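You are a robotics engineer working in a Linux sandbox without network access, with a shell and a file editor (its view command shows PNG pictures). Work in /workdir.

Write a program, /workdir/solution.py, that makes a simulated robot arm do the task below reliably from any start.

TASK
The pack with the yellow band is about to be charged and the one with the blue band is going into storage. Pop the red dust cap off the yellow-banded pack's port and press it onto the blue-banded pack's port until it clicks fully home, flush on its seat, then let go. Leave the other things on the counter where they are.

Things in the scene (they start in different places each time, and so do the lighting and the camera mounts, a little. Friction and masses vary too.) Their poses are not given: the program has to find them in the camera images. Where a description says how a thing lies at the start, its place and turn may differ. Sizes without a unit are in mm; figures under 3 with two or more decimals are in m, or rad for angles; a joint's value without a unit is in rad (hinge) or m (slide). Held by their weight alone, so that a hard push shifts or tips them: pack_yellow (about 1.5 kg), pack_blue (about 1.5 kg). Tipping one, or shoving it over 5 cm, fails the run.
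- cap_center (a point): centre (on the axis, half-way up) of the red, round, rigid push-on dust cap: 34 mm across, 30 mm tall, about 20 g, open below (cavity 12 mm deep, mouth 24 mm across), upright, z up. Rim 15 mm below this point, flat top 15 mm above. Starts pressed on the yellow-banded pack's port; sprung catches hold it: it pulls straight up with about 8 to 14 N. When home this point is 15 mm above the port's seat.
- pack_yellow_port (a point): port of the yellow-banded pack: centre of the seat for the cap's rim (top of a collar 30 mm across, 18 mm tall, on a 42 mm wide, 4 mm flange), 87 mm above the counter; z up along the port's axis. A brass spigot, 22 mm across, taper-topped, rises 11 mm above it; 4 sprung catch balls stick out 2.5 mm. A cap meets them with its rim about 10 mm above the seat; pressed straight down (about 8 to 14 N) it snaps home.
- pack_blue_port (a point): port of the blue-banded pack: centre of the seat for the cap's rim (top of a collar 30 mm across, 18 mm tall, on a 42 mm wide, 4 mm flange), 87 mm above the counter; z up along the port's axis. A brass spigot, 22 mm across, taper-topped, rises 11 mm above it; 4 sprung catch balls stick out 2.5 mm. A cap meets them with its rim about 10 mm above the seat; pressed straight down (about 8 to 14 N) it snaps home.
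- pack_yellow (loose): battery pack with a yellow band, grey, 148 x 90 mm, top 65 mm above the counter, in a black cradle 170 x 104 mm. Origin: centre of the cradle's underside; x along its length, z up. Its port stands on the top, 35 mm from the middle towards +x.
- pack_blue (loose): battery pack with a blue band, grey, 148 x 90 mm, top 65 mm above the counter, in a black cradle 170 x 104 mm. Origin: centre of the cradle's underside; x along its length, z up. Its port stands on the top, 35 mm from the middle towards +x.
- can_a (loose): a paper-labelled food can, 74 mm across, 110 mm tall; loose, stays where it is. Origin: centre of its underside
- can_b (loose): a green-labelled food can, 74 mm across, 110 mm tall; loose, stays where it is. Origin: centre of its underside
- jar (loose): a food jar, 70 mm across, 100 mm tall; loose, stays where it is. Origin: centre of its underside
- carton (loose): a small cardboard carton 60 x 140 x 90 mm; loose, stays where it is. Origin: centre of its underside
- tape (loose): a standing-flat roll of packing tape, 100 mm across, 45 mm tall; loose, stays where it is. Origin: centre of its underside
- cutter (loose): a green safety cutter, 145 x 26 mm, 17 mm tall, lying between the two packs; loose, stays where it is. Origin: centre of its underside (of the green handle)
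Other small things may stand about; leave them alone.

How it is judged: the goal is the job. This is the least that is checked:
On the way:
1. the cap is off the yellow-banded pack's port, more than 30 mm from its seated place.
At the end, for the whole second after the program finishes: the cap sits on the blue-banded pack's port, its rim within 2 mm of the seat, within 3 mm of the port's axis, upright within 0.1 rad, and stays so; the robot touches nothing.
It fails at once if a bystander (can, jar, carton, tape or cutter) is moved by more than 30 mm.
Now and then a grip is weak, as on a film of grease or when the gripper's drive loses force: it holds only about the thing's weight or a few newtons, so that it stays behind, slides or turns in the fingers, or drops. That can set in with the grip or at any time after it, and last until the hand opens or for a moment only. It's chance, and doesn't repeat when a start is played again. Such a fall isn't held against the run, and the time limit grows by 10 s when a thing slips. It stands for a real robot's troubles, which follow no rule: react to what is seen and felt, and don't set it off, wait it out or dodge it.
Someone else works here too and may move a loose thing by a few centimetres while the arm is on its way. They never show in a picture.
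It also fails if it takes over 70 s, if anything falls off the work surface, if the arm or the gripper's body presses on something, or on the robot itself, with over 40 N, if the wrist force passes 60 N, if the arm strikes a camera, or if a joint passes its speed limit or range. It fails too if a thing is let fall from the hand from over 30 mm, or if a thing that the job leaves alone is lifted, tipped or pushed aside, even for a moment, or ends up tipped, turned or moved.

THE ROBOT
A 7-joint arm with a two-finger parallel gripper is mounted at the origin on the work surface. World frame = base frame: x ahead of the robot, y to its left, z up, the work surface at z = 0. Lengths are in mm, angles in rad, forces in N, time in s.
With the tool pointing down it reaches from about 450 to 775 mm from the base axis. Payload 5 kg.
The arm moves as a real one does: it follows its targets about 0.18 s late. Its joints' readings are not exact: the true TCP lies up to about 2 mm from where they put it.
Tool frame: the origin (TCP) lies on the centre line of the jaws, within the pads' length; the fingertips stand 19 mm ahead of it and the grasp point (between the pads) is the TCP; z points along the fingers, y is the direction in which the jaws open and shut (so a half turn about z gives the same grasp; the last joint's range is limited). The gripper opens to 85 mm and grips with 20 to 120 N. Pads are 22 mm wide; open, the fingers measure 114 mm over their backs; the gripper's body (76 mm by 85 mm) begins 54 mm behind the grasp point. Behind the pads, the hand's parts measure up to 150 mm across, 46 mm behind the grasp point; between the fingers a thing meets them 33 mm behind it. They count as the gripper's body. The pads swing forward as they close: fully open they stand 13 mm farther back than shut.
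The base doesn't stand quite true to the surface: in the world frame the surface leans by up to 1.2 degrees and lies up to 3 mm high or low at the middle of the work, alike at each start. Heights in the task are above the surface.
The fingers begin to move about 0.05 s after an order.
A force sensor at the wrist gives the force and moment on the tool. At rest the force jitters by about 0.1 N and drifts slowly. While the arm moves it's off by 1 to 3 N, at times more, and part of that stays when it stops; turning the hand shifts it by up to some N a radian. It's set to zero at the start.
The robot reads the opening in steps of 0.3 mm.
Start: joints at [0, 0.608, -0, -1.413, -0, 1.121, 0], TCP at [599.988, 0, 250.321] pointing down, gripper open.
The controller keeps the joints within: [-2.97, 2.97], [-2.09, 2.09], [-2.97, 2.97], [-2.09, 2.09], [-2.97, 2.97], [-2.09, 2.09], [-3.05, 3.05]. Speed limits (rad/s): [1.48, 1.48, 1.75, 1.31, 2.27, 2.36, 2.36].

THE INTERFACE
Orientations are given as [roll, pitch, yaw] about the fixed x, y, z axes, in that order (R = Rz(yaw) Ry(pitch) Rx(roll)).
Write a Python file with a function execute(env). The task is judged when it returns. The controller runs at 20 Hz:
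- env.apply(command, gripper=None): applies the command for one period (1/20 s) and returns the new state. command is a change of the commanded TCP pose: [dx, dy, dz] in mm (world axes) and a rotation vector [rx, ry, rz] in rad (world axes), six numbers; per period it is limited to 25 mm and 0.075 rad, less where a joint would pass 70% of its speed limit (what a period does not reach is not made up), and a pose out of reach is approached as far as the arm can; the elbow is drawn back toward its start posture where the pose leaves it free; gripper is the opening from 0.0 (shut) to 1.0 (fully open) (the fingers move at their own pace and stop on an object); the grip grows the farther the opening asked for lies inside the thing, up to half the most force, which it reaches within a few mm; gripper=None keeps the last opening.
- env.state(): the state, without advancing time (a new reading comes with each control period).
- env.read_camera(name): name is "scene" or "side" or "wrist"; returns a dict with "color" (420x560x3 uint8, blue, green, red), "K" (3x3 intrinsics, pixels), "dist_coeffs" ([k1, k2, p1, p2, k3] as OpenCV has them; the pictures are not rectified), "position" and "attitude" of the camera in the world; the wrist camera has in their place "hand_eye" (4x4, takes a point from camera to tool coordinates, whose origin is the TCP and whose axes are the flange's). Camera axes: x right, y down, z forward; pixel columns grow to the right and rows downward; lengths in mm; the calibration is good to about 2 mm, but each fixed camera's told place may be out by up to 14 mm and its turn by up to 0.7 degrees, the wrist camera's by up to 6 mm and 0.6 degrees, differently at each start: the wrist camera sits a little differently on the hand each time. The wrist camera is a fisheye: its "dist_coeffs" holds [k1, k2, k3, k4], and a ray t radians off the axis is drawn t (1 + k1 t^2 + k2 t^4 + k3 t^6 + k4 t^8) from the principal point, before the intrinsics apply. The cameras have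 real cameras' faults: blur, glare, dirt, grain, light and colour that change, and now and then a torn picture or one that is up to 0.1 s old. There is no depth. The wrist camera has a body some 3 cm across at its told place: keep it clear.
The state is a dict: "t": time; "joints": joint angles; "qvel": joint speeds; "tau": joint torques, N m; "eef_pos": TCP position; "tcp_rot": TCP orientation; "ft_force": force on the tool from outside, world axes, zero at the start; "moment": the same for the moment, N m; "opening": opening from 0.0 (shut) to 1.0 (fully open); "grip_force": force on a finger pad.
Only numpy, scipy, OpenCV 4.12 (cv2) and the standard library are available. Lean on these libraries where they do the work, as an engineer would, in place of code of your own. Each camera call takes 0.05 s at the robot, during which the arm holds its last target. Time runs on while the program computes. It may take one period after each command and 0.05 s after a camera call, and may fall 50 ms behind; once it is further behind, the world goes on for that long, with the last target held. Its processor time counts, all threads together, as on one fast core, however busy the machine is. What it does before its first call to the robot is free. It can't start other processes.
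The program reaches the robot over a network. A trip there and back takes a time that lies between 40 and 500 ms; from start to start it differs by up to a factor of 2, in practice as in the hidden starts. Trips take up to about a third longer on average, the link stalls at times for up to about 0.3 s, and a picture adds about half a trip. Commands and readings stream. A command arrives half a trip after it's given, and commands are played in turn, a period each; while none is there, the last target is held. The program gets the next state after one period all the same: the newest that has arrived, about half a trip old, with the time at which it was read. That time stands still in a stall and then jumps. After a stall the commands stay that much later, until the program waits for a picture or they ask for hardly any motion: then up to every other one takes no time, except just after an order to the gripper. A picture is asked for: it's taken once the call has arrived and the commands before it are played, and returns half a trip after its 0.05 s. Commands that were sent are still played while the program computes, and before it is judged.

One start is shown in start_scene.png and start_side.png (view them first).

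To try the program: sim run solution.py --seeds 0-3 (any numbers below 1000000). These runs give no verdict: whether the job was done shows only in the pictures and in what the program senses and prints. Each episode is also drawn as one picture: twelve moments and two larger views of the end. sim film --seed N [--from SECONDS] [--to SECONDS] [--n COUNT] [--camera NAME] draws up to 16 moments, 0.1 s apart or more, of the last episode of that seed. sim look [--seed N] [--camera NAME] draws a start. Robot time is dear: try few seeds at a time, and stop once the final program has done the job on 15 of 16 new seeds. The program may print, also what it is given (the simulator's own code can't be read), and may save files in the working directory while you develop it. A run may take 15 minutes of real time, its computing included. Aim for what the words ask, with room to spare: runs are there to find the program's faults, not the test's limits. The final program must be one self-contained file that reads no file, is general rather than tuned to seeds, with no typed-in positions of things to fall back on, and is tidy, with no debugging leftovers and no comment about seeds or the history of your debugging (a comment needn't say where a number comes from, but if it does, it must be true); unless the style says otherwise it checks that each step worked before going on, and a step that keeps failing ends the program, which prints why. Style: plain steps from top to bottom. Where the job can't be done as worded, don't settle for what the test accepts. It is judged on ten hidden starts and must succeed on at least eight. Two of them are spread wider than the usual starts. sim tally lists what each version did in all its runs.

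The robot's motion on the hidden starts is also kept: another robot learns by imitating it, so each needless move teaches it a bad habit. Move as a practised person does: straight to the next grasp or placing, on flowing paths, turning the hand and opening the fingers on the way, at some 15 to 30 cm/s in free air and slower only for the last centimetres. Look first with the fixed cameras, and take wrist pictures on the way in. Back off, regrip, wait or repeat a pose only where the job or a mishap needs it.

```bash
cd /workdir; ls -la; sim --help; nproc; python3 -V
```

View /workdir/start_scene.png

View /workdir/start_side.png

```text
total 540
drwxr-xr-x  3 agent agent   4096 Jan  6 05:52 .
drwxr-xr-x 23 root  root    4096 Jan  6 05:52 ..
drwxr-xr-x  2 agent agent   4096 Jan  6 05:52 pics
-rw-r--r--  1 agent agent 283380 Jan  1  1970 start_scene.png
-rw-r--r--  1 agent agent 252181 Jan  1  1970 start_side.png
usage: sim [-h] {run,look,film,tally} ...

positional arguments:
  {run,look,film,tally}

options:
  -h, --help            show this help message and exit
4
Python 3.13.15
```

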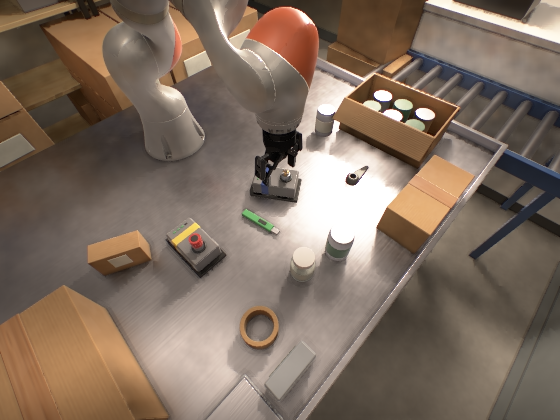

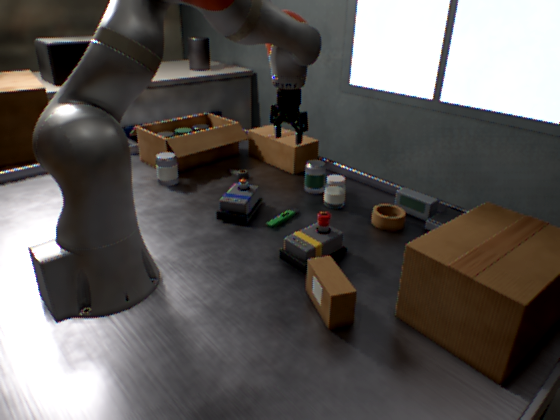

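```bash
cd /workdir; for c in run look film tally; do sim $c --help; done; ls pics; python3 -c "import cv2,scipy,numpy;print(cv2.__version__,scipy.__version__,numpy.__version__)"; python3 -c "import matplotlib"
```

```text
usage: sim run [-h] [--seeds SEEDS] [--film] program

positional arguments:
  program

options:
  -h, --help     show this help message and exit
  --seeds SEEDS
  --film
usage: sim look [-h] [--seed SEED] [--camera CAMERA]

options:
  -h, --help       show this help message and exit
  --seed SEED
  --camera CAMERA
usage: sim film [-h] [--seed SEED] [--from START] [--to STOP] [--n N]
                [--camera CAMERA]

options:
  -h, --help       show this help message and exit
  --seed SEED
  --from START
  --to STOP
  --n N
  --camera CAMERA
usage: sim tally [-h] [program]

positional arguments:
  program

options:
  -h, --help  show this help message and exit
4.12.0 1.16.1 2.3.5
Traceback (most recent call last):
  File "<string>", line 1, in <module>
    import matplotlib
ModuleNotFoundError: No module named 'matplotlib'
```

```bash
cd /workdir; mkdir -p data; cat > probe.py <<'E'
import numpy as np, pickle, time, os
def execute(env):
    out={'s':env.state()}
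    for n in ('scene','side','wrist'):
        out[n]=env.read_camera(n)
        print(n, env.state()['t'])
    ts=[]
    for i in range(6): ts.append(env.apply([0]*6)['t'])
    print(ts)
    k=len(os.listdir('data'))
    pickle.dump(out,open('data/start%02d.pkl'%k,'wb'))
    if k==0:
        print(out['s'])
    for n in ('scene','side','wrist'):
        print({a:np.round(b,3).tolist() for a,b in out[n].items() if a!='color'})
E
time sim run probe.py --seeds 0-1; ls data pics
```

```text
seed 0: ran (2.84 s)
  peaks (forces smoothed over 0.04 s; joint_speed as a share of its limit): {'wrist_N': 0.02, 'joint_speed': 0.0}
  printed:
    scene 0.25
    side 0.6417
    wrist 0.9917
    [1.0417, 1.1333, 1.1833, 1.2417, 1.2917, 1.3167]
    {'t': 0.0, 'joints': array([-3.70606369e-06,  6.07798155e-01,  7.23593911e-06, -1.41319822e+00,
            9.50613708e-08,  1.12058966e+00,  6.91712218e-06]), 'qvel': array([-0.00276289, -0.00120566, -0.00304309, -0.00044926,  0.00149506,
            0.00371643,  0.00025931]), 'tau': array([ 2.44682722e-01, -5.79078709e+01, -3.66451565e-01,  2.40380555e+01,
           -6.39484706e-01, -2.32359206e-02,  1.56617804e-02]), 'eef_pos': array([5.99991644e+02, 1.81756801e-03, 2.50322842e+02]), 'tcp_rot': array([-3.14158844e+00, -6.61853535e-06, -4.72454340e-06]), 'ft_force': array([0., 0., 0.]), 'moment': array([-0.00141999, -0.0009185 , -0.0021359 ]), 'grip_force': 0.0, 'opening': 0.9985128805620607}
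    {'K': [[288.983, 0.0, 279.5], [0.0, 288.983, 209.5], [0.0, 0.0, 1.0]], 'dist_coeffs': [-0.003, 0.001, 0.0, 0.0, 0.0], 'position': [933.628, -336.723, 851.055], 'attitude': [-2.573, 0.005, 0.826]}
    {'K': [[419.3, 0.0, 281.162], [0.0, 419.3, 184.3], [0.0, 0.0, 1.0]], 'dist_coeffs': [0.16, -0.22, 0.0, 0.0, 0.0], 'position': [-275.336, -920.456, 653.118], 'attitude': [-2.006, -0.001, -0.763]}
    {'K': [[366.888, 0.0, 279.5], [0.0, 366.625, 209.5], [0.0, 0.0, 1.0]], 'dist_coeffs': [-0.012, 0.0, 0.0, 0.0], 'hand_eye': [[0.002, -0.953, -0.302, 76.54], [1.0, 0.001, 0.002, -22.949], [-0.001, -0.302, 0.953, -122.605], [0.0, 0.0, 0.0, 1.0]]}
seed 1: ran (3.26 s)
  peaks (forces smoothed over 0.04 s; joint_speed as a share of its limit): {'wrist_N': 0.02, 'joint_speed': 0.0}
  printed:
    scene 0.3417
    side 0.8167
    wrist 1.2833
    [1.3167, 1.3667, 1.4667, 1.5333, 1.5833, 1.6333]
    {'K': [[288.983, 0.0, 279.5], [0.0, 288.983, 209.5], [0.0, 0.0, 1.0]], 'dist_coeffs': [-0.003, 0.001, 0.0, 0.0, 0.0], 'position': [939.556, -356.006, 805.061], 'attitude': [-2.535, -0.001, 0.794]}
    {'K': [[419.3, 0.0, 281.162], [0.0, 419.3, 184.3], [0.0, 0.0, 1.0]], 'dist_coeffs': [0.16, -0.22, 0.0, 0.0, 0.0], 'position': [-275.437, -906.89, 668.439], 'attitude': [-2.018, 0.027, -0.782]}
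    {'K': [[366.888, 0.0, 279.5], [0.0, 366.625, 209.5], [0.0, 0.0, 1.0]], 'dist_coeffs': [-0.012, 0.0, 0.0, 0.0], 'hand_eye': [[0.002, -0.953, -0.302, 76.541], [1.0, 0.001, 0.002, -22.955], [-0.001, -0.302, 0.953, -122.605], [0.0, 0.0, 0.0, 1.0]]}
seed 0 drawn, picture: /workdir/pics/film_2_0.png
seed 1 drawn, picture: /workdir/pics/film_2_1.png
2 run
data:
start00.pkl
start01.pkl

pics:
film_2_0.png
film_2_1.png

real	0m8.899s
user	0m0.044s
sys	0m0.013s
```

```bash
cd /workdir; python3 -c "
import pickle,cv2,numpy as np
r=[]
for k in (0,1):
    d=pickle.load(open('data/start%02d.pkl'%k,'rb'))
    r.append(np.hstack([d[n]['color'] for n in ('scene','side','wrist')]))
cv2.imwrite('v.png',np.vstack(r))"; sim look --seed 2; sim look --seed 2 --camera wrist; ls pics
```

View /workdir/v.png

```text
picture: /workdir/pics/look_1.png
picture: /workdir/pics/look_2.png
film_2_0.png
film_2_1.png
look_1.png
look_2.png
```

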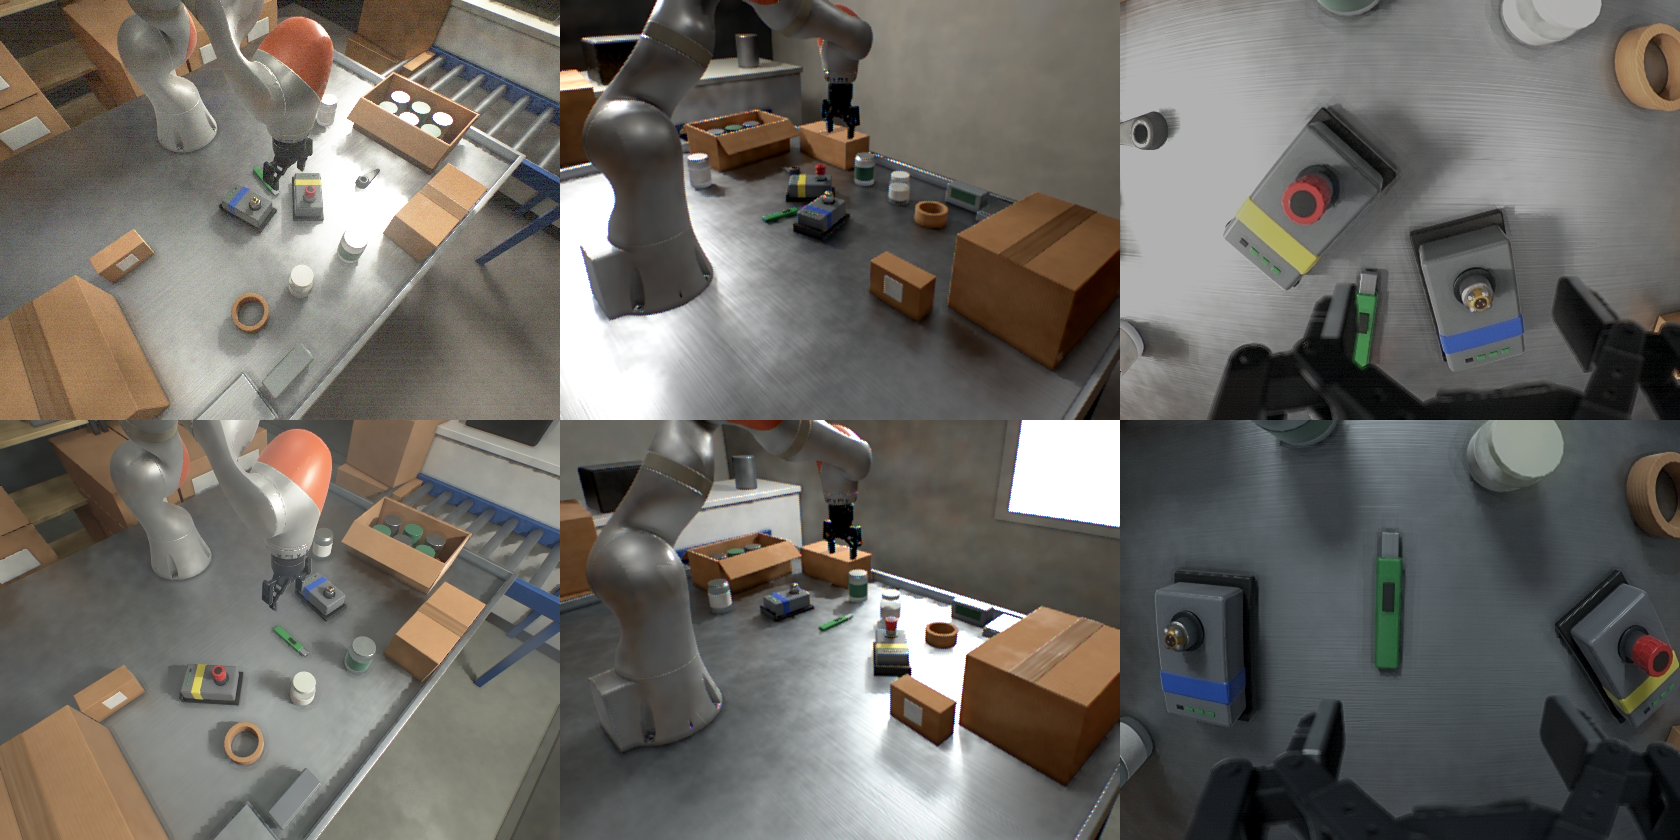

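```bash
cd /workdir; python3 -c "
import cv2
for i in (1,2): print(cv2.imread('pics/look_%d.png'%i).shape)"
mkdir -p looks; for s in $(seq 2 25); do for c in scene side wrist; do p=$(sim look --seed $s --camera $c | awk '{print $2}'); mv $p looks/${c}_$s.png; done; done
python3 -c "
import cv2,numpy as np
for c in ('scene','side','wrist'):
  for h in (0,1):
    im=[cv2.imread('looks/%s_%d.png'%(c,s)) for s in range(2+12*h,14+12*h)]
    cv2.imwrite('m_%s%d.png'%(c,h),np.vstack([np.hstack(im[i*4:i*4+4]) for i in range(3)]))
"; sim tally
```

View /workdir/m_wrist0.png

View /workdir/m_scene0.png

View /workdir/m_side0.png

```text
(420, 560, 3)
(420, 560, 3)
version 1, probe.py: 2 runs, on seeds 0-1; peak wrist force 0 N, highest fall 0 mm, largest shift of a thing to be left alone 0 mm
The program as it stands hasn't run.
```

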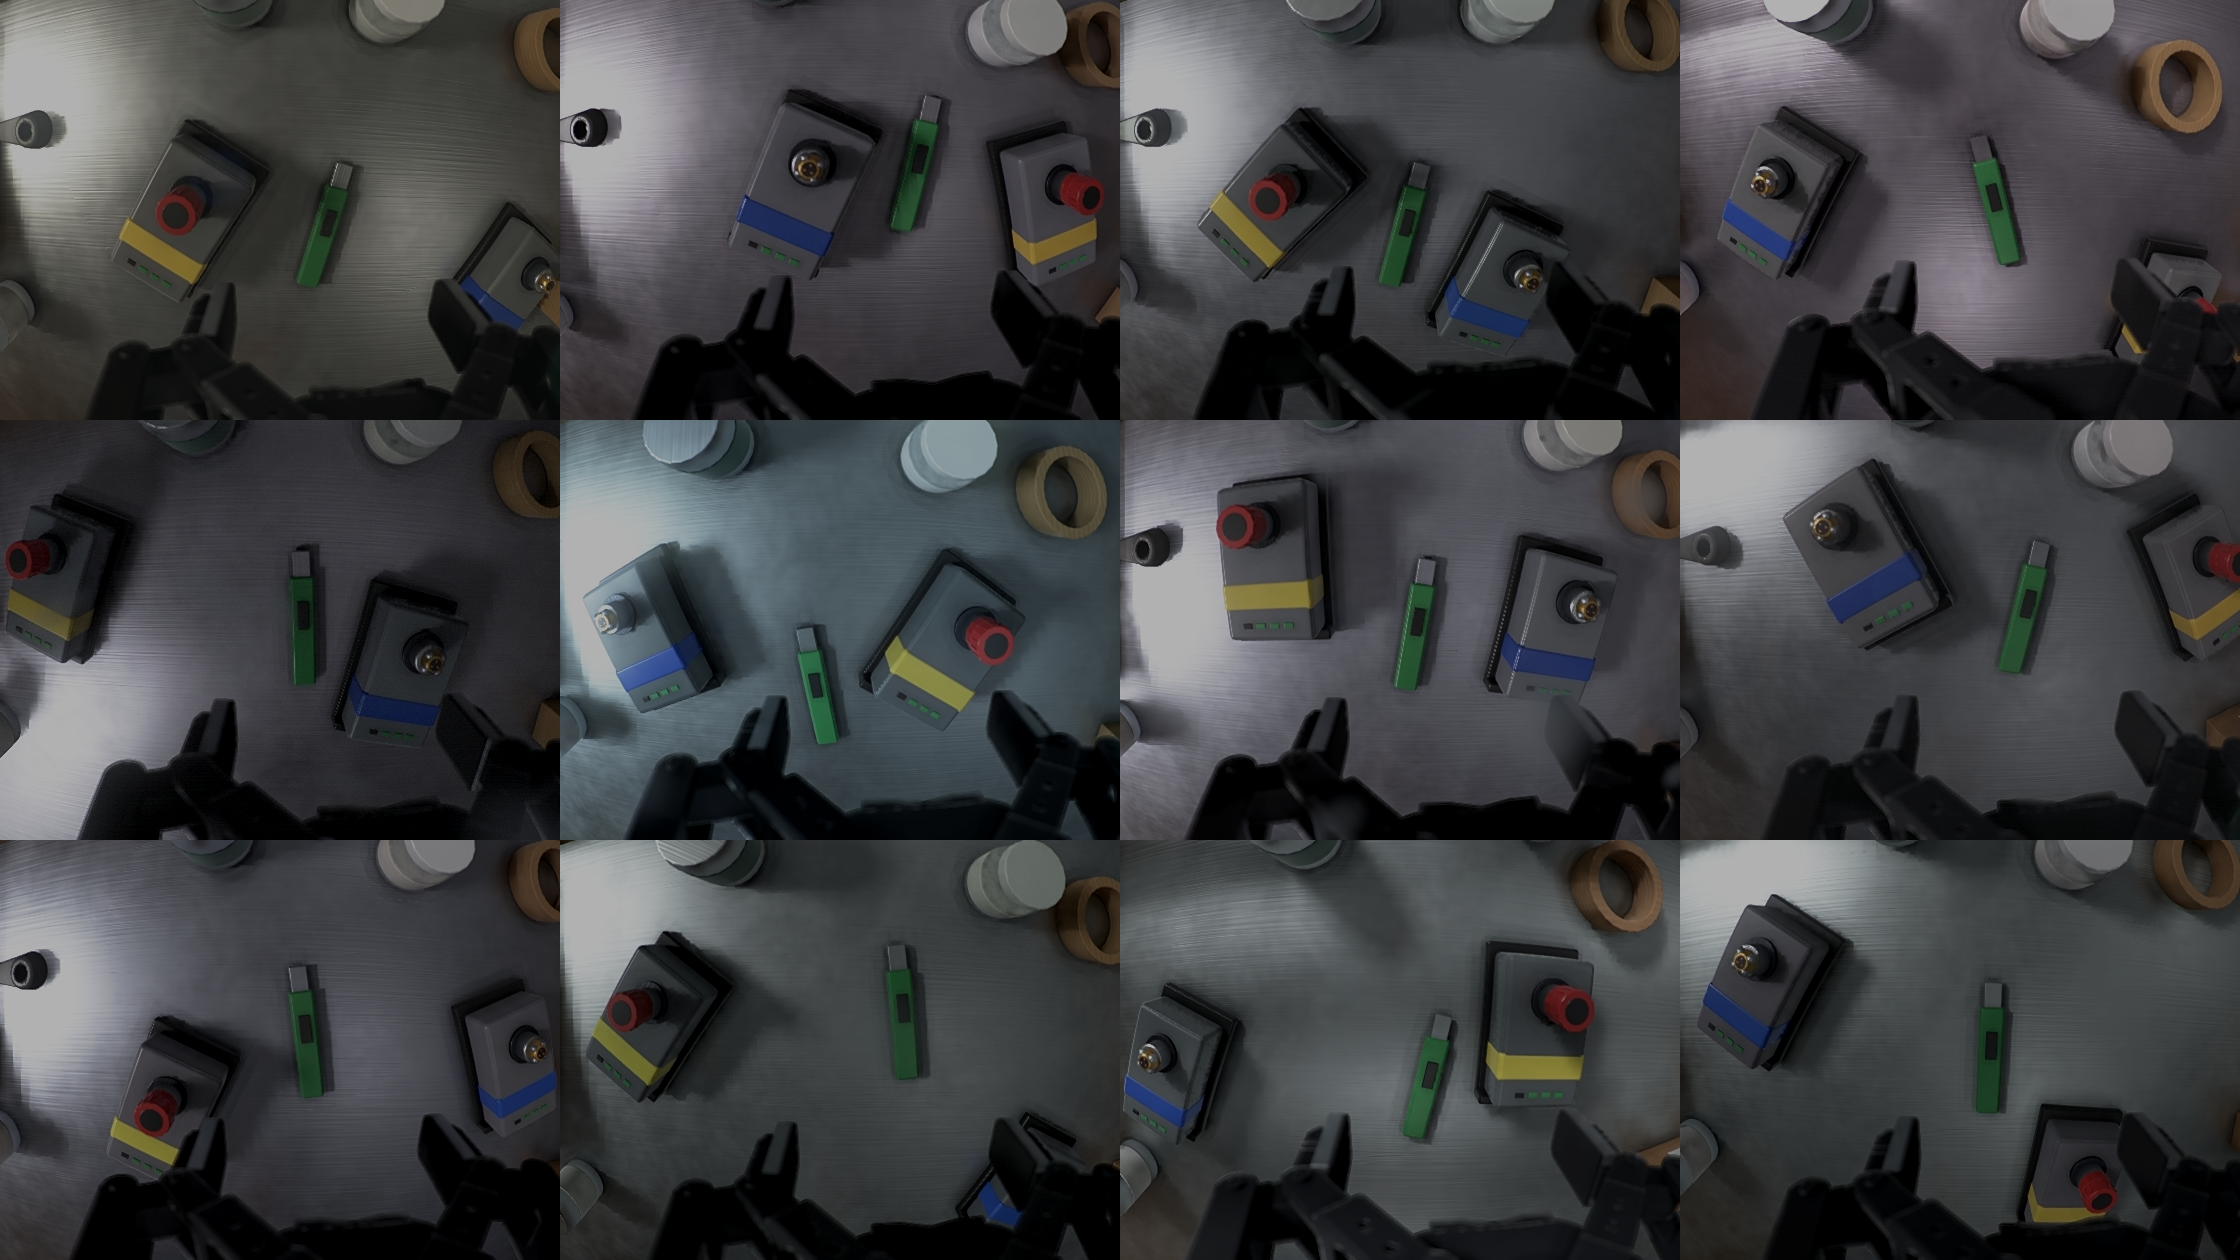

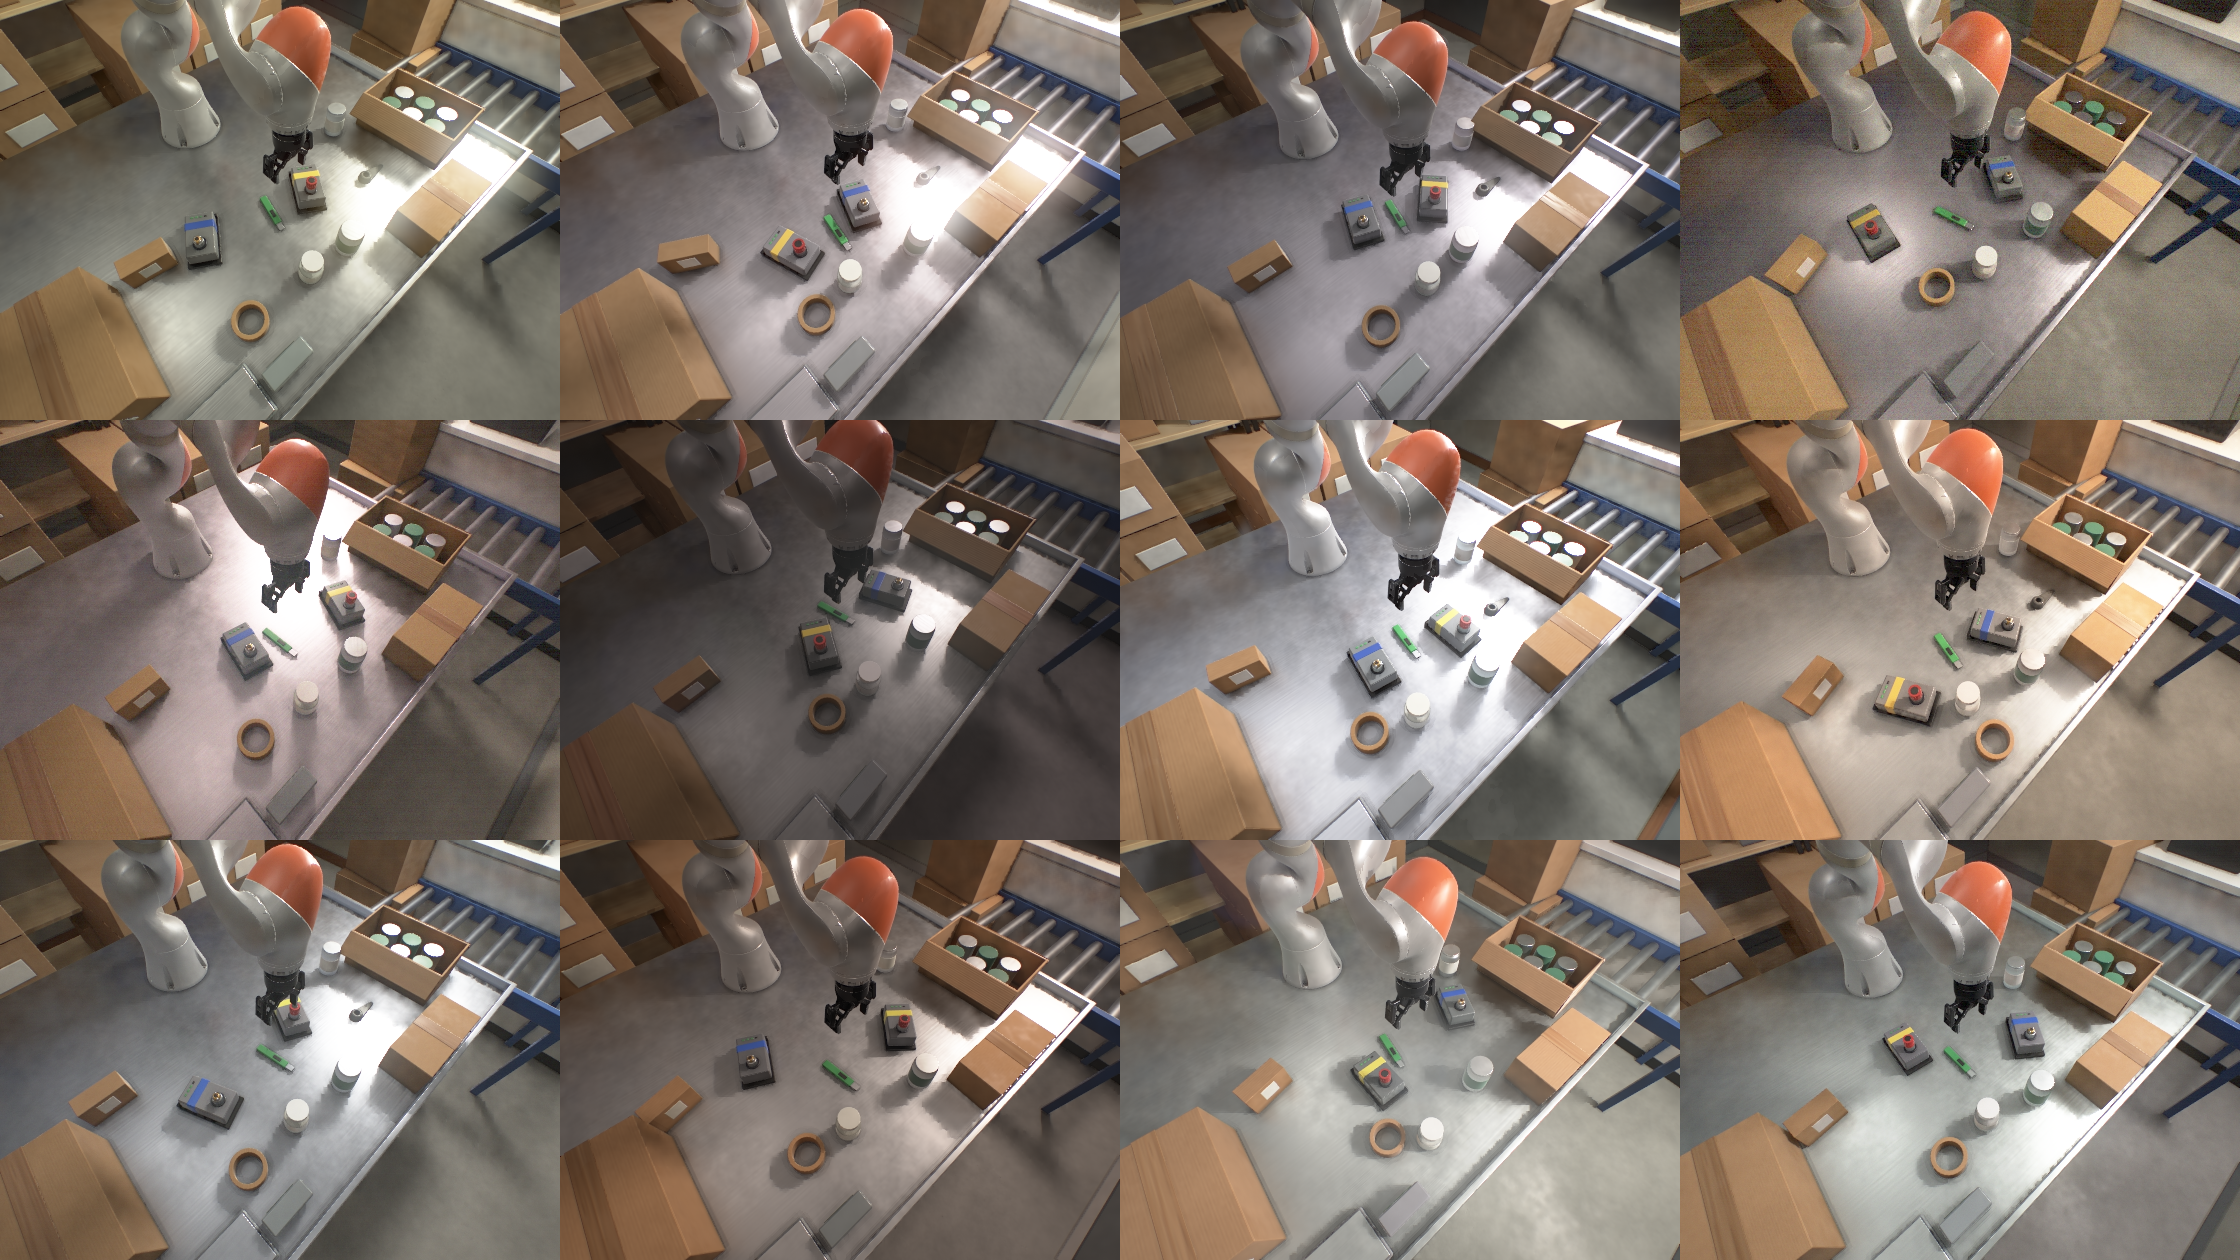

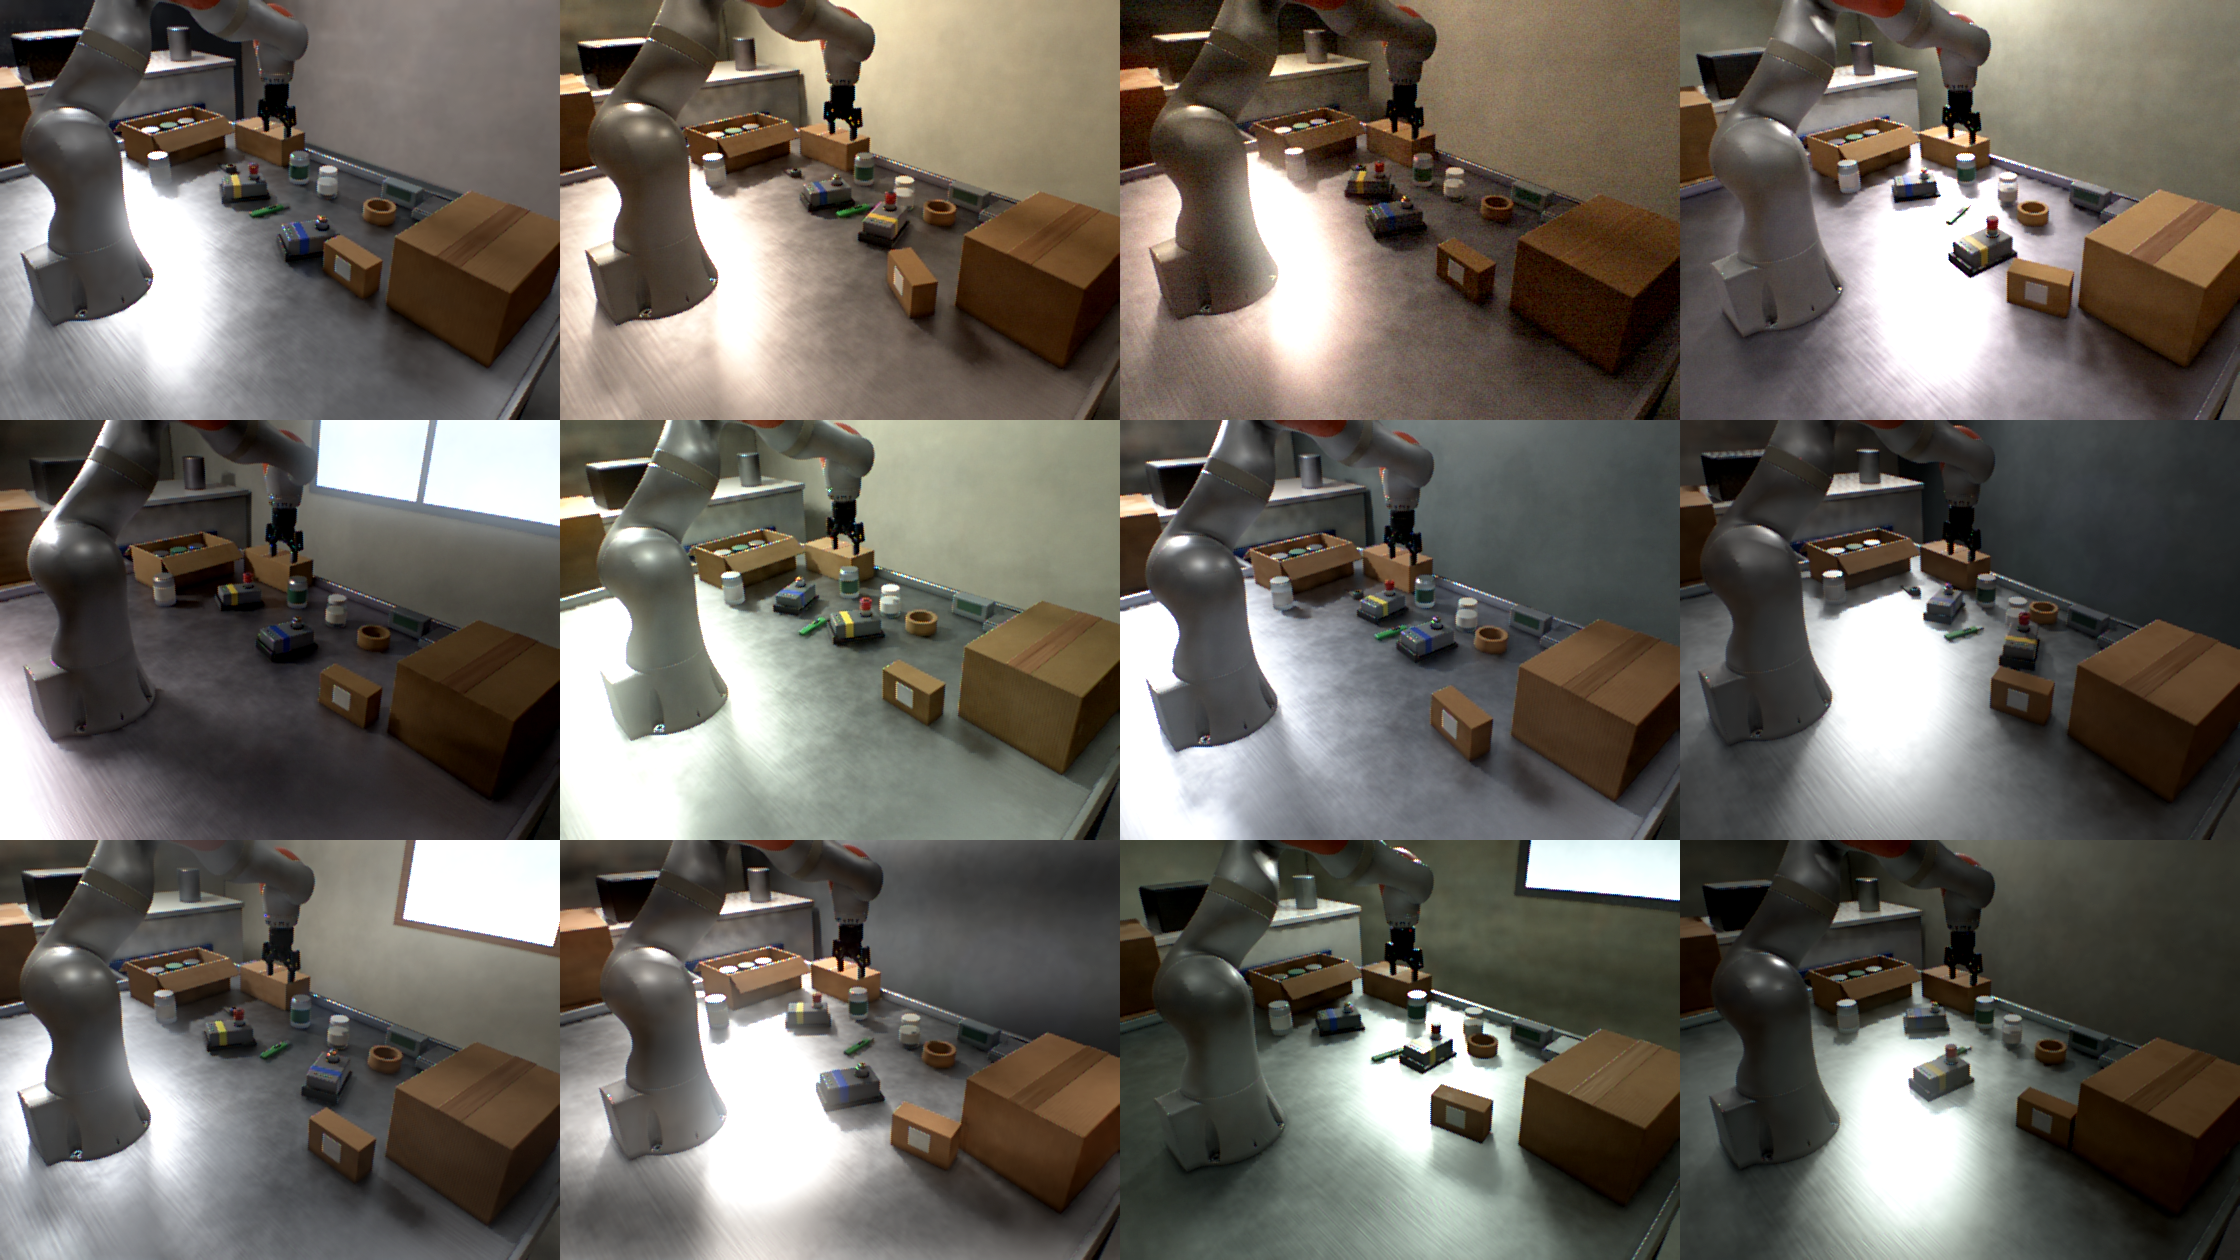

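```bash
cd /workdir; cat > geo.py <<'E'
import numpy as np, cv2, pickle
from scipy.spatial.transform import Rotation as Rot
def pose(pic,s):
    if 'hand_eye' in pic:
        R=Rot.from_euler('xyz',s['tcp_rot']).as_matrix(); H=np.array(pic['hand_eye'])
        return R@H[:3,:3], s['eef_pos']+R@H[:3,3]
    return Rot.from_euler('xyz',pic['attitude']).as_matrix(), np.array(pic['position'])
def proj(pic,R,t,P):
    c=((P.reshape(-1,3)-t)@R).reshape(-1,1,3); K=np.array(pic['K']);D=np.array(pic['dist_coeffs'],float)
    if 'hand_eye' in pic: u=cv2.fisheye.projectPoints(c,np.zeros(3),np.zeros(3),K,D)[0]
    else: u=cv2.projectPoints(c,np.zeros(3),np.zeros(3),K,D)[0]
    return u.reshape(P.shape[:-1]+(2,)).astype(np.float32)
E
python3 -c "
from geo import *
rows=[]
for k in (0,1):
    d=pickle.load(open('data/start%02d.pkl'%k,'rb'));r=[]
    X,Y=np.meshgrid(np.arange(800,400,-1.),np.arange(300,-300,-1.),indexing='ij');P=np.dstack([X,Y,X*0+65])
    for n in ('scene','side','wrist'):
        R,t=pose(d[n],d['s']); r.append(cv2.remap(d[n]['color'],proj(d[n],R,t,P),None,cv2.INTER_CUBIC))
    rows.append(np.hstack(r))
cv2.imwrite('v.png',np.vstack(rows))
im=[cv2.imread('looks/wrist_%d.png'%s)[240:420,150:560] for s in range(2,14)]
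im=[cv2.resize((255*(i/255.)**.5).astype(np.uint8),None,fx=1.6,fy=1.6,interpolation=cv2.INTER_CUBIC) for i in im]
cv2.imwrite('v2.png',np.vstack([np.hstack(im[i*3:i*3+3]) for i in range(4)]))
"
```

View /workdir/v.png

View /workdir/v2.png

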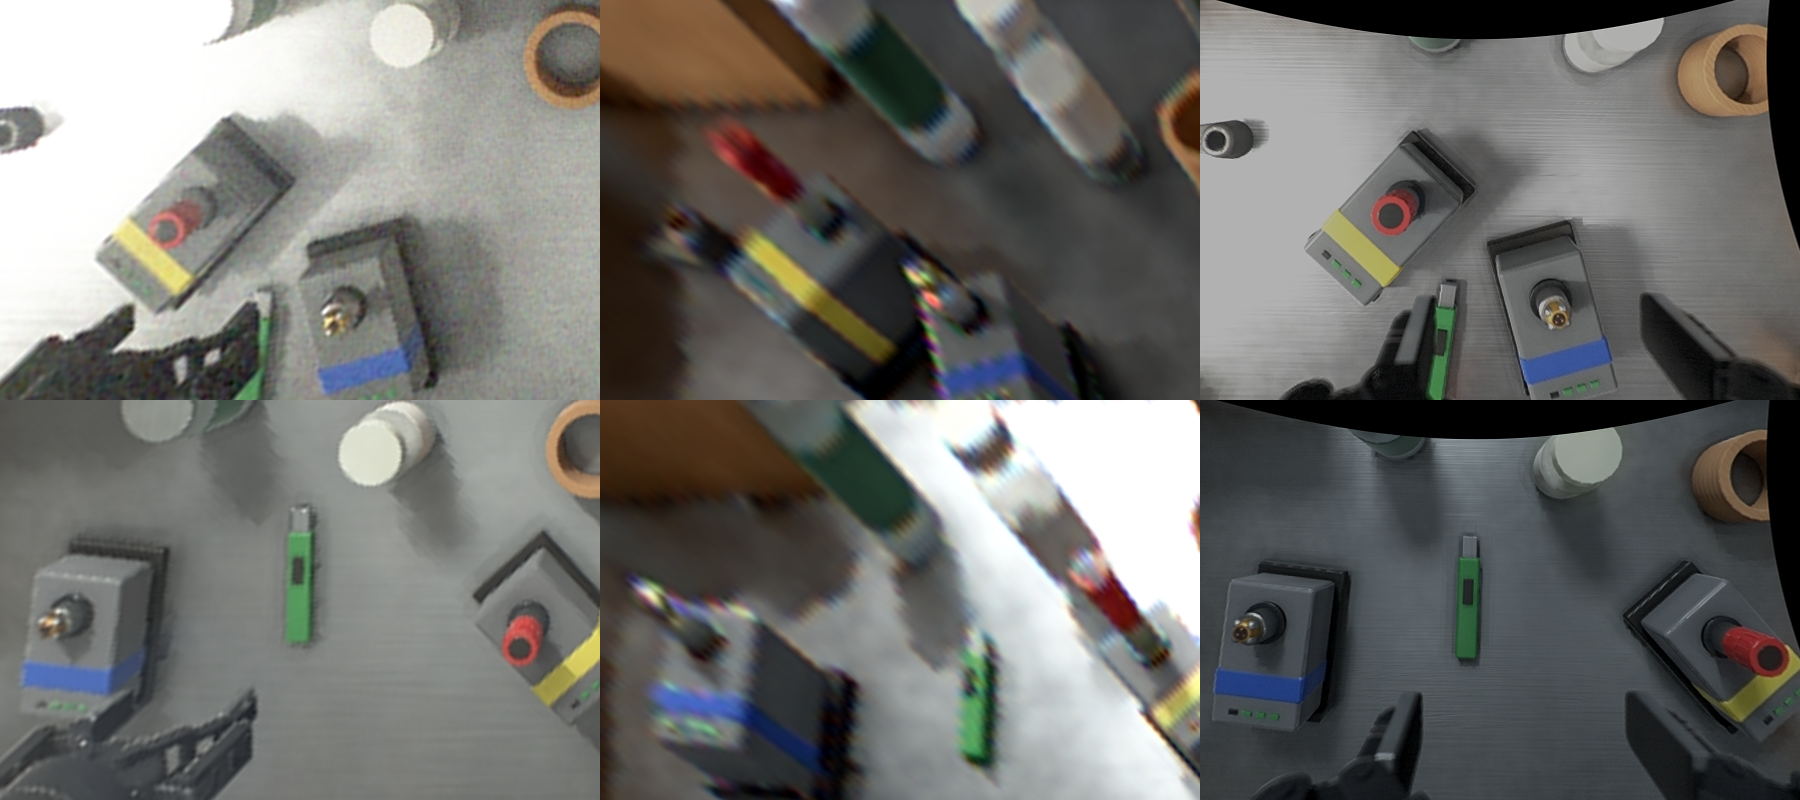

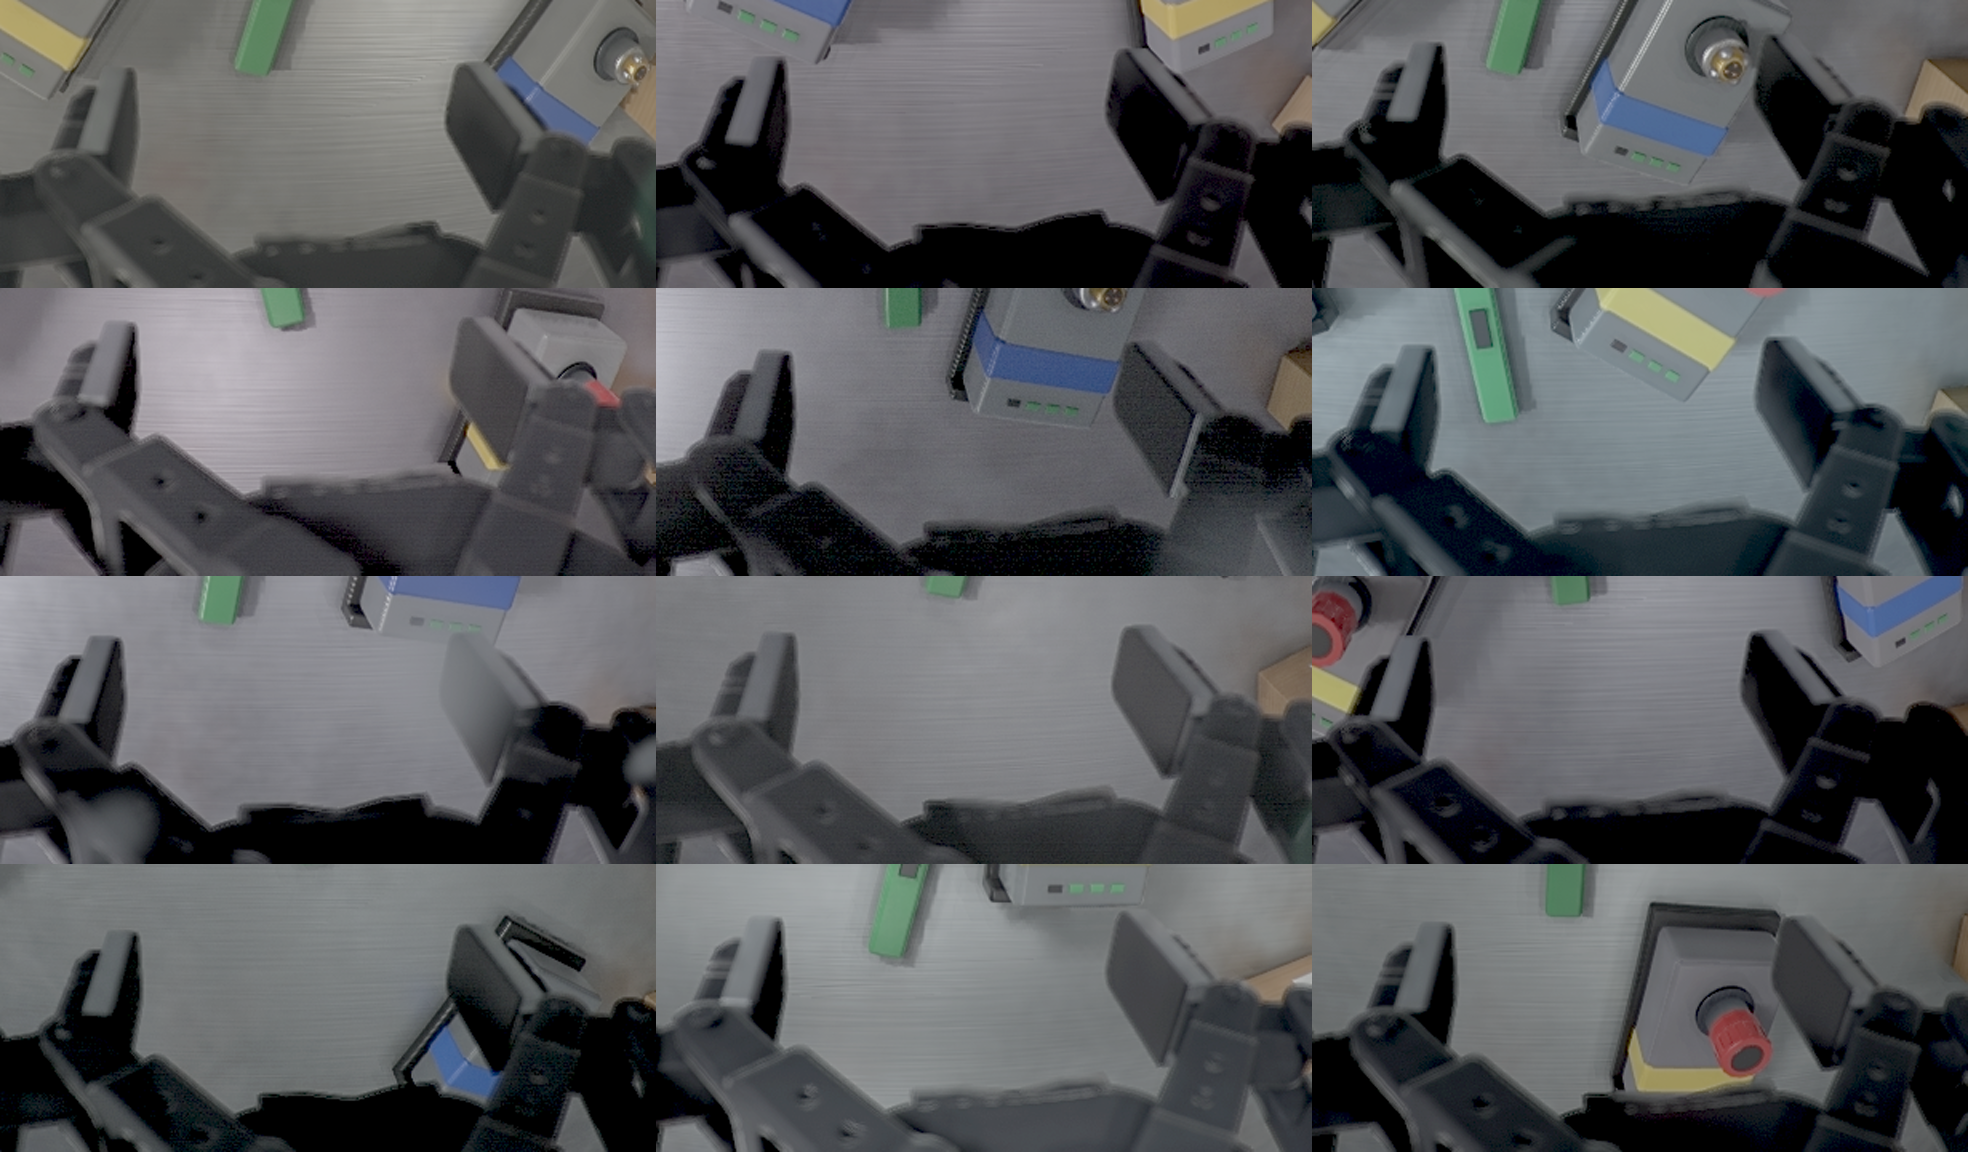

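```bash
cd /workdir; cat > t_f.py <<'E'
from geo import *
import time
from scipy.optimize import least_squares
d=pickle.load(open('data/start00.pkl','rb')); pic=d['wrist']; H=np.array(pic['hand_eye'])
ims=[d['wrist']['color'],pickle.load(open('data/start01.pkl','rb'))['wrist']['color']]+[cv2.imread('looks/wrist_%d.png'%s) for s in range(2,26)]
def seg(a,b,n): 
    a=np.array(a,float);b=np.array(b,float);s=np.linspace(.15,.85,n)[:,None]; return a+s*(b-a), np.tile((b-a)/np.linalg.norm(b-a),(n,1))
def model(w=42.5,tip=6,hw=11):
    S=[seg((hw,-w-7,tip),(hw,-w,tip),5),seg((hw,-w,tip),(-hw,-w,tip),10),seg((-hw,-w,tip),(-hw,-w,tip-25),8),
       seg((-hw,w,tip-32),(-hw,w,tip),12),seg((-hw,w,tip),(hw,w,tip),10),seg((hw,w,tip),(hw,w+7,tip),5)]
    return np.vstack([s[0] for s in S]),np.vstack([s[1] for s in S])
P,T=model()
out=[]
for im in ims:
    g=cv2.GaussianBlur(np.log(im.mean(2).astype(np.float32)+20),(0,0),1.2)
    gx,gy=cv2.Sobel(g,-1,1,0)/8,cv2.Sobel(g,-1,0,1)/8
    u=proj(pic,H[:3,:3],H[:3,3],P);t=proj(pic,H[:3,:3],H[:3,3],P+T)-u;t/=np.linalg.norm(t,axis=1)[:,None]
    n=np.c_[t[:,1],-t[:,0]]
    best=np.zeros(3)
    for span,st in((9,1),(1,.2)):
        a=np.arange(-span,span+.01,st);G=best+np.stack(np.meshgrid(a,a,a),-1).reshape(-1,3)
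        U=proj(pic,H[:3,:3],H[:3,3],P[None]-G[:,None])
        s=cv2.remap(gx,U,None,1)*n[:,0]+cv2.remap(gy,U,None,1)*n[:,1]
        s=(np.sign(s)*np.sqrt(abs(s))).mean(1);best=G[s.argmax()]
    print(best.round(1),s.max().round(2))
    v=cv2.resize((255*(im/255.)**.5).astype(np.uint8),None,fx=4,fy=4,interpolation=cv2.INTER_CUBIC)
    for p in U[s.argmax()]: cv2.circle(v,tuple(np.round(p*4+1.5).astype(int)),2,(0,0,255),-1)
    out.append(np.hstack([v[1000:1550,760:1040],v[1000:1550,1640:2000]]))
cv2.imwrite('v.png',np.vstack([np.hstack(out[i*3:i*3+3]) for i in range(2)]))
E
python3 t_f.py
```

View /workdir/v.png

```text
[ 3.8 -2.4  2.4] 0.35
[3.4 3.6 1.2] 0.4
[ 6.  -1.4 -0.4] 0.4
[ 0.6 -0.6  2.6] 0.43
[-0.2 -0.6 -4.4] 0.43
[-3.8 -1.6 -2. ] 0.38
[ 0.8 -2.2  5.2] 0.39
[1.  1.2 2.2] 0.42
[2.6 1.8 2. ] 0.33
[ 1.2 -3.   1.8] 0.39
[ 3.6  3.4 -2.6] 0.41
[ 5.8 -2.  -1. ] 0.44
[-1.   0.2  4.4] 0.39
[ 1.  -3.4  3.8] 0.4
[ 3.4 -1.8  2.2] 0.34
[0.2 5.2 4.2] 0.37
[4.2 0.8 4. ] 0.39
[-3.4  0.8  4.4] 0.31
[ 3.2 -1.6  3.8] 0.25
[ 3.2  2.6 -0.2] 0.46
[ 0.6 -0.8  2.8] 0.45
[-0.8 -0.6  2. ] 0.46
[ 3. -1. -1.] 0.44
[ 2. -1.  6.] 0.45
[-3.8  4.2 -1.2] 0.48
[4.  3.4 1.6] 0.37
```

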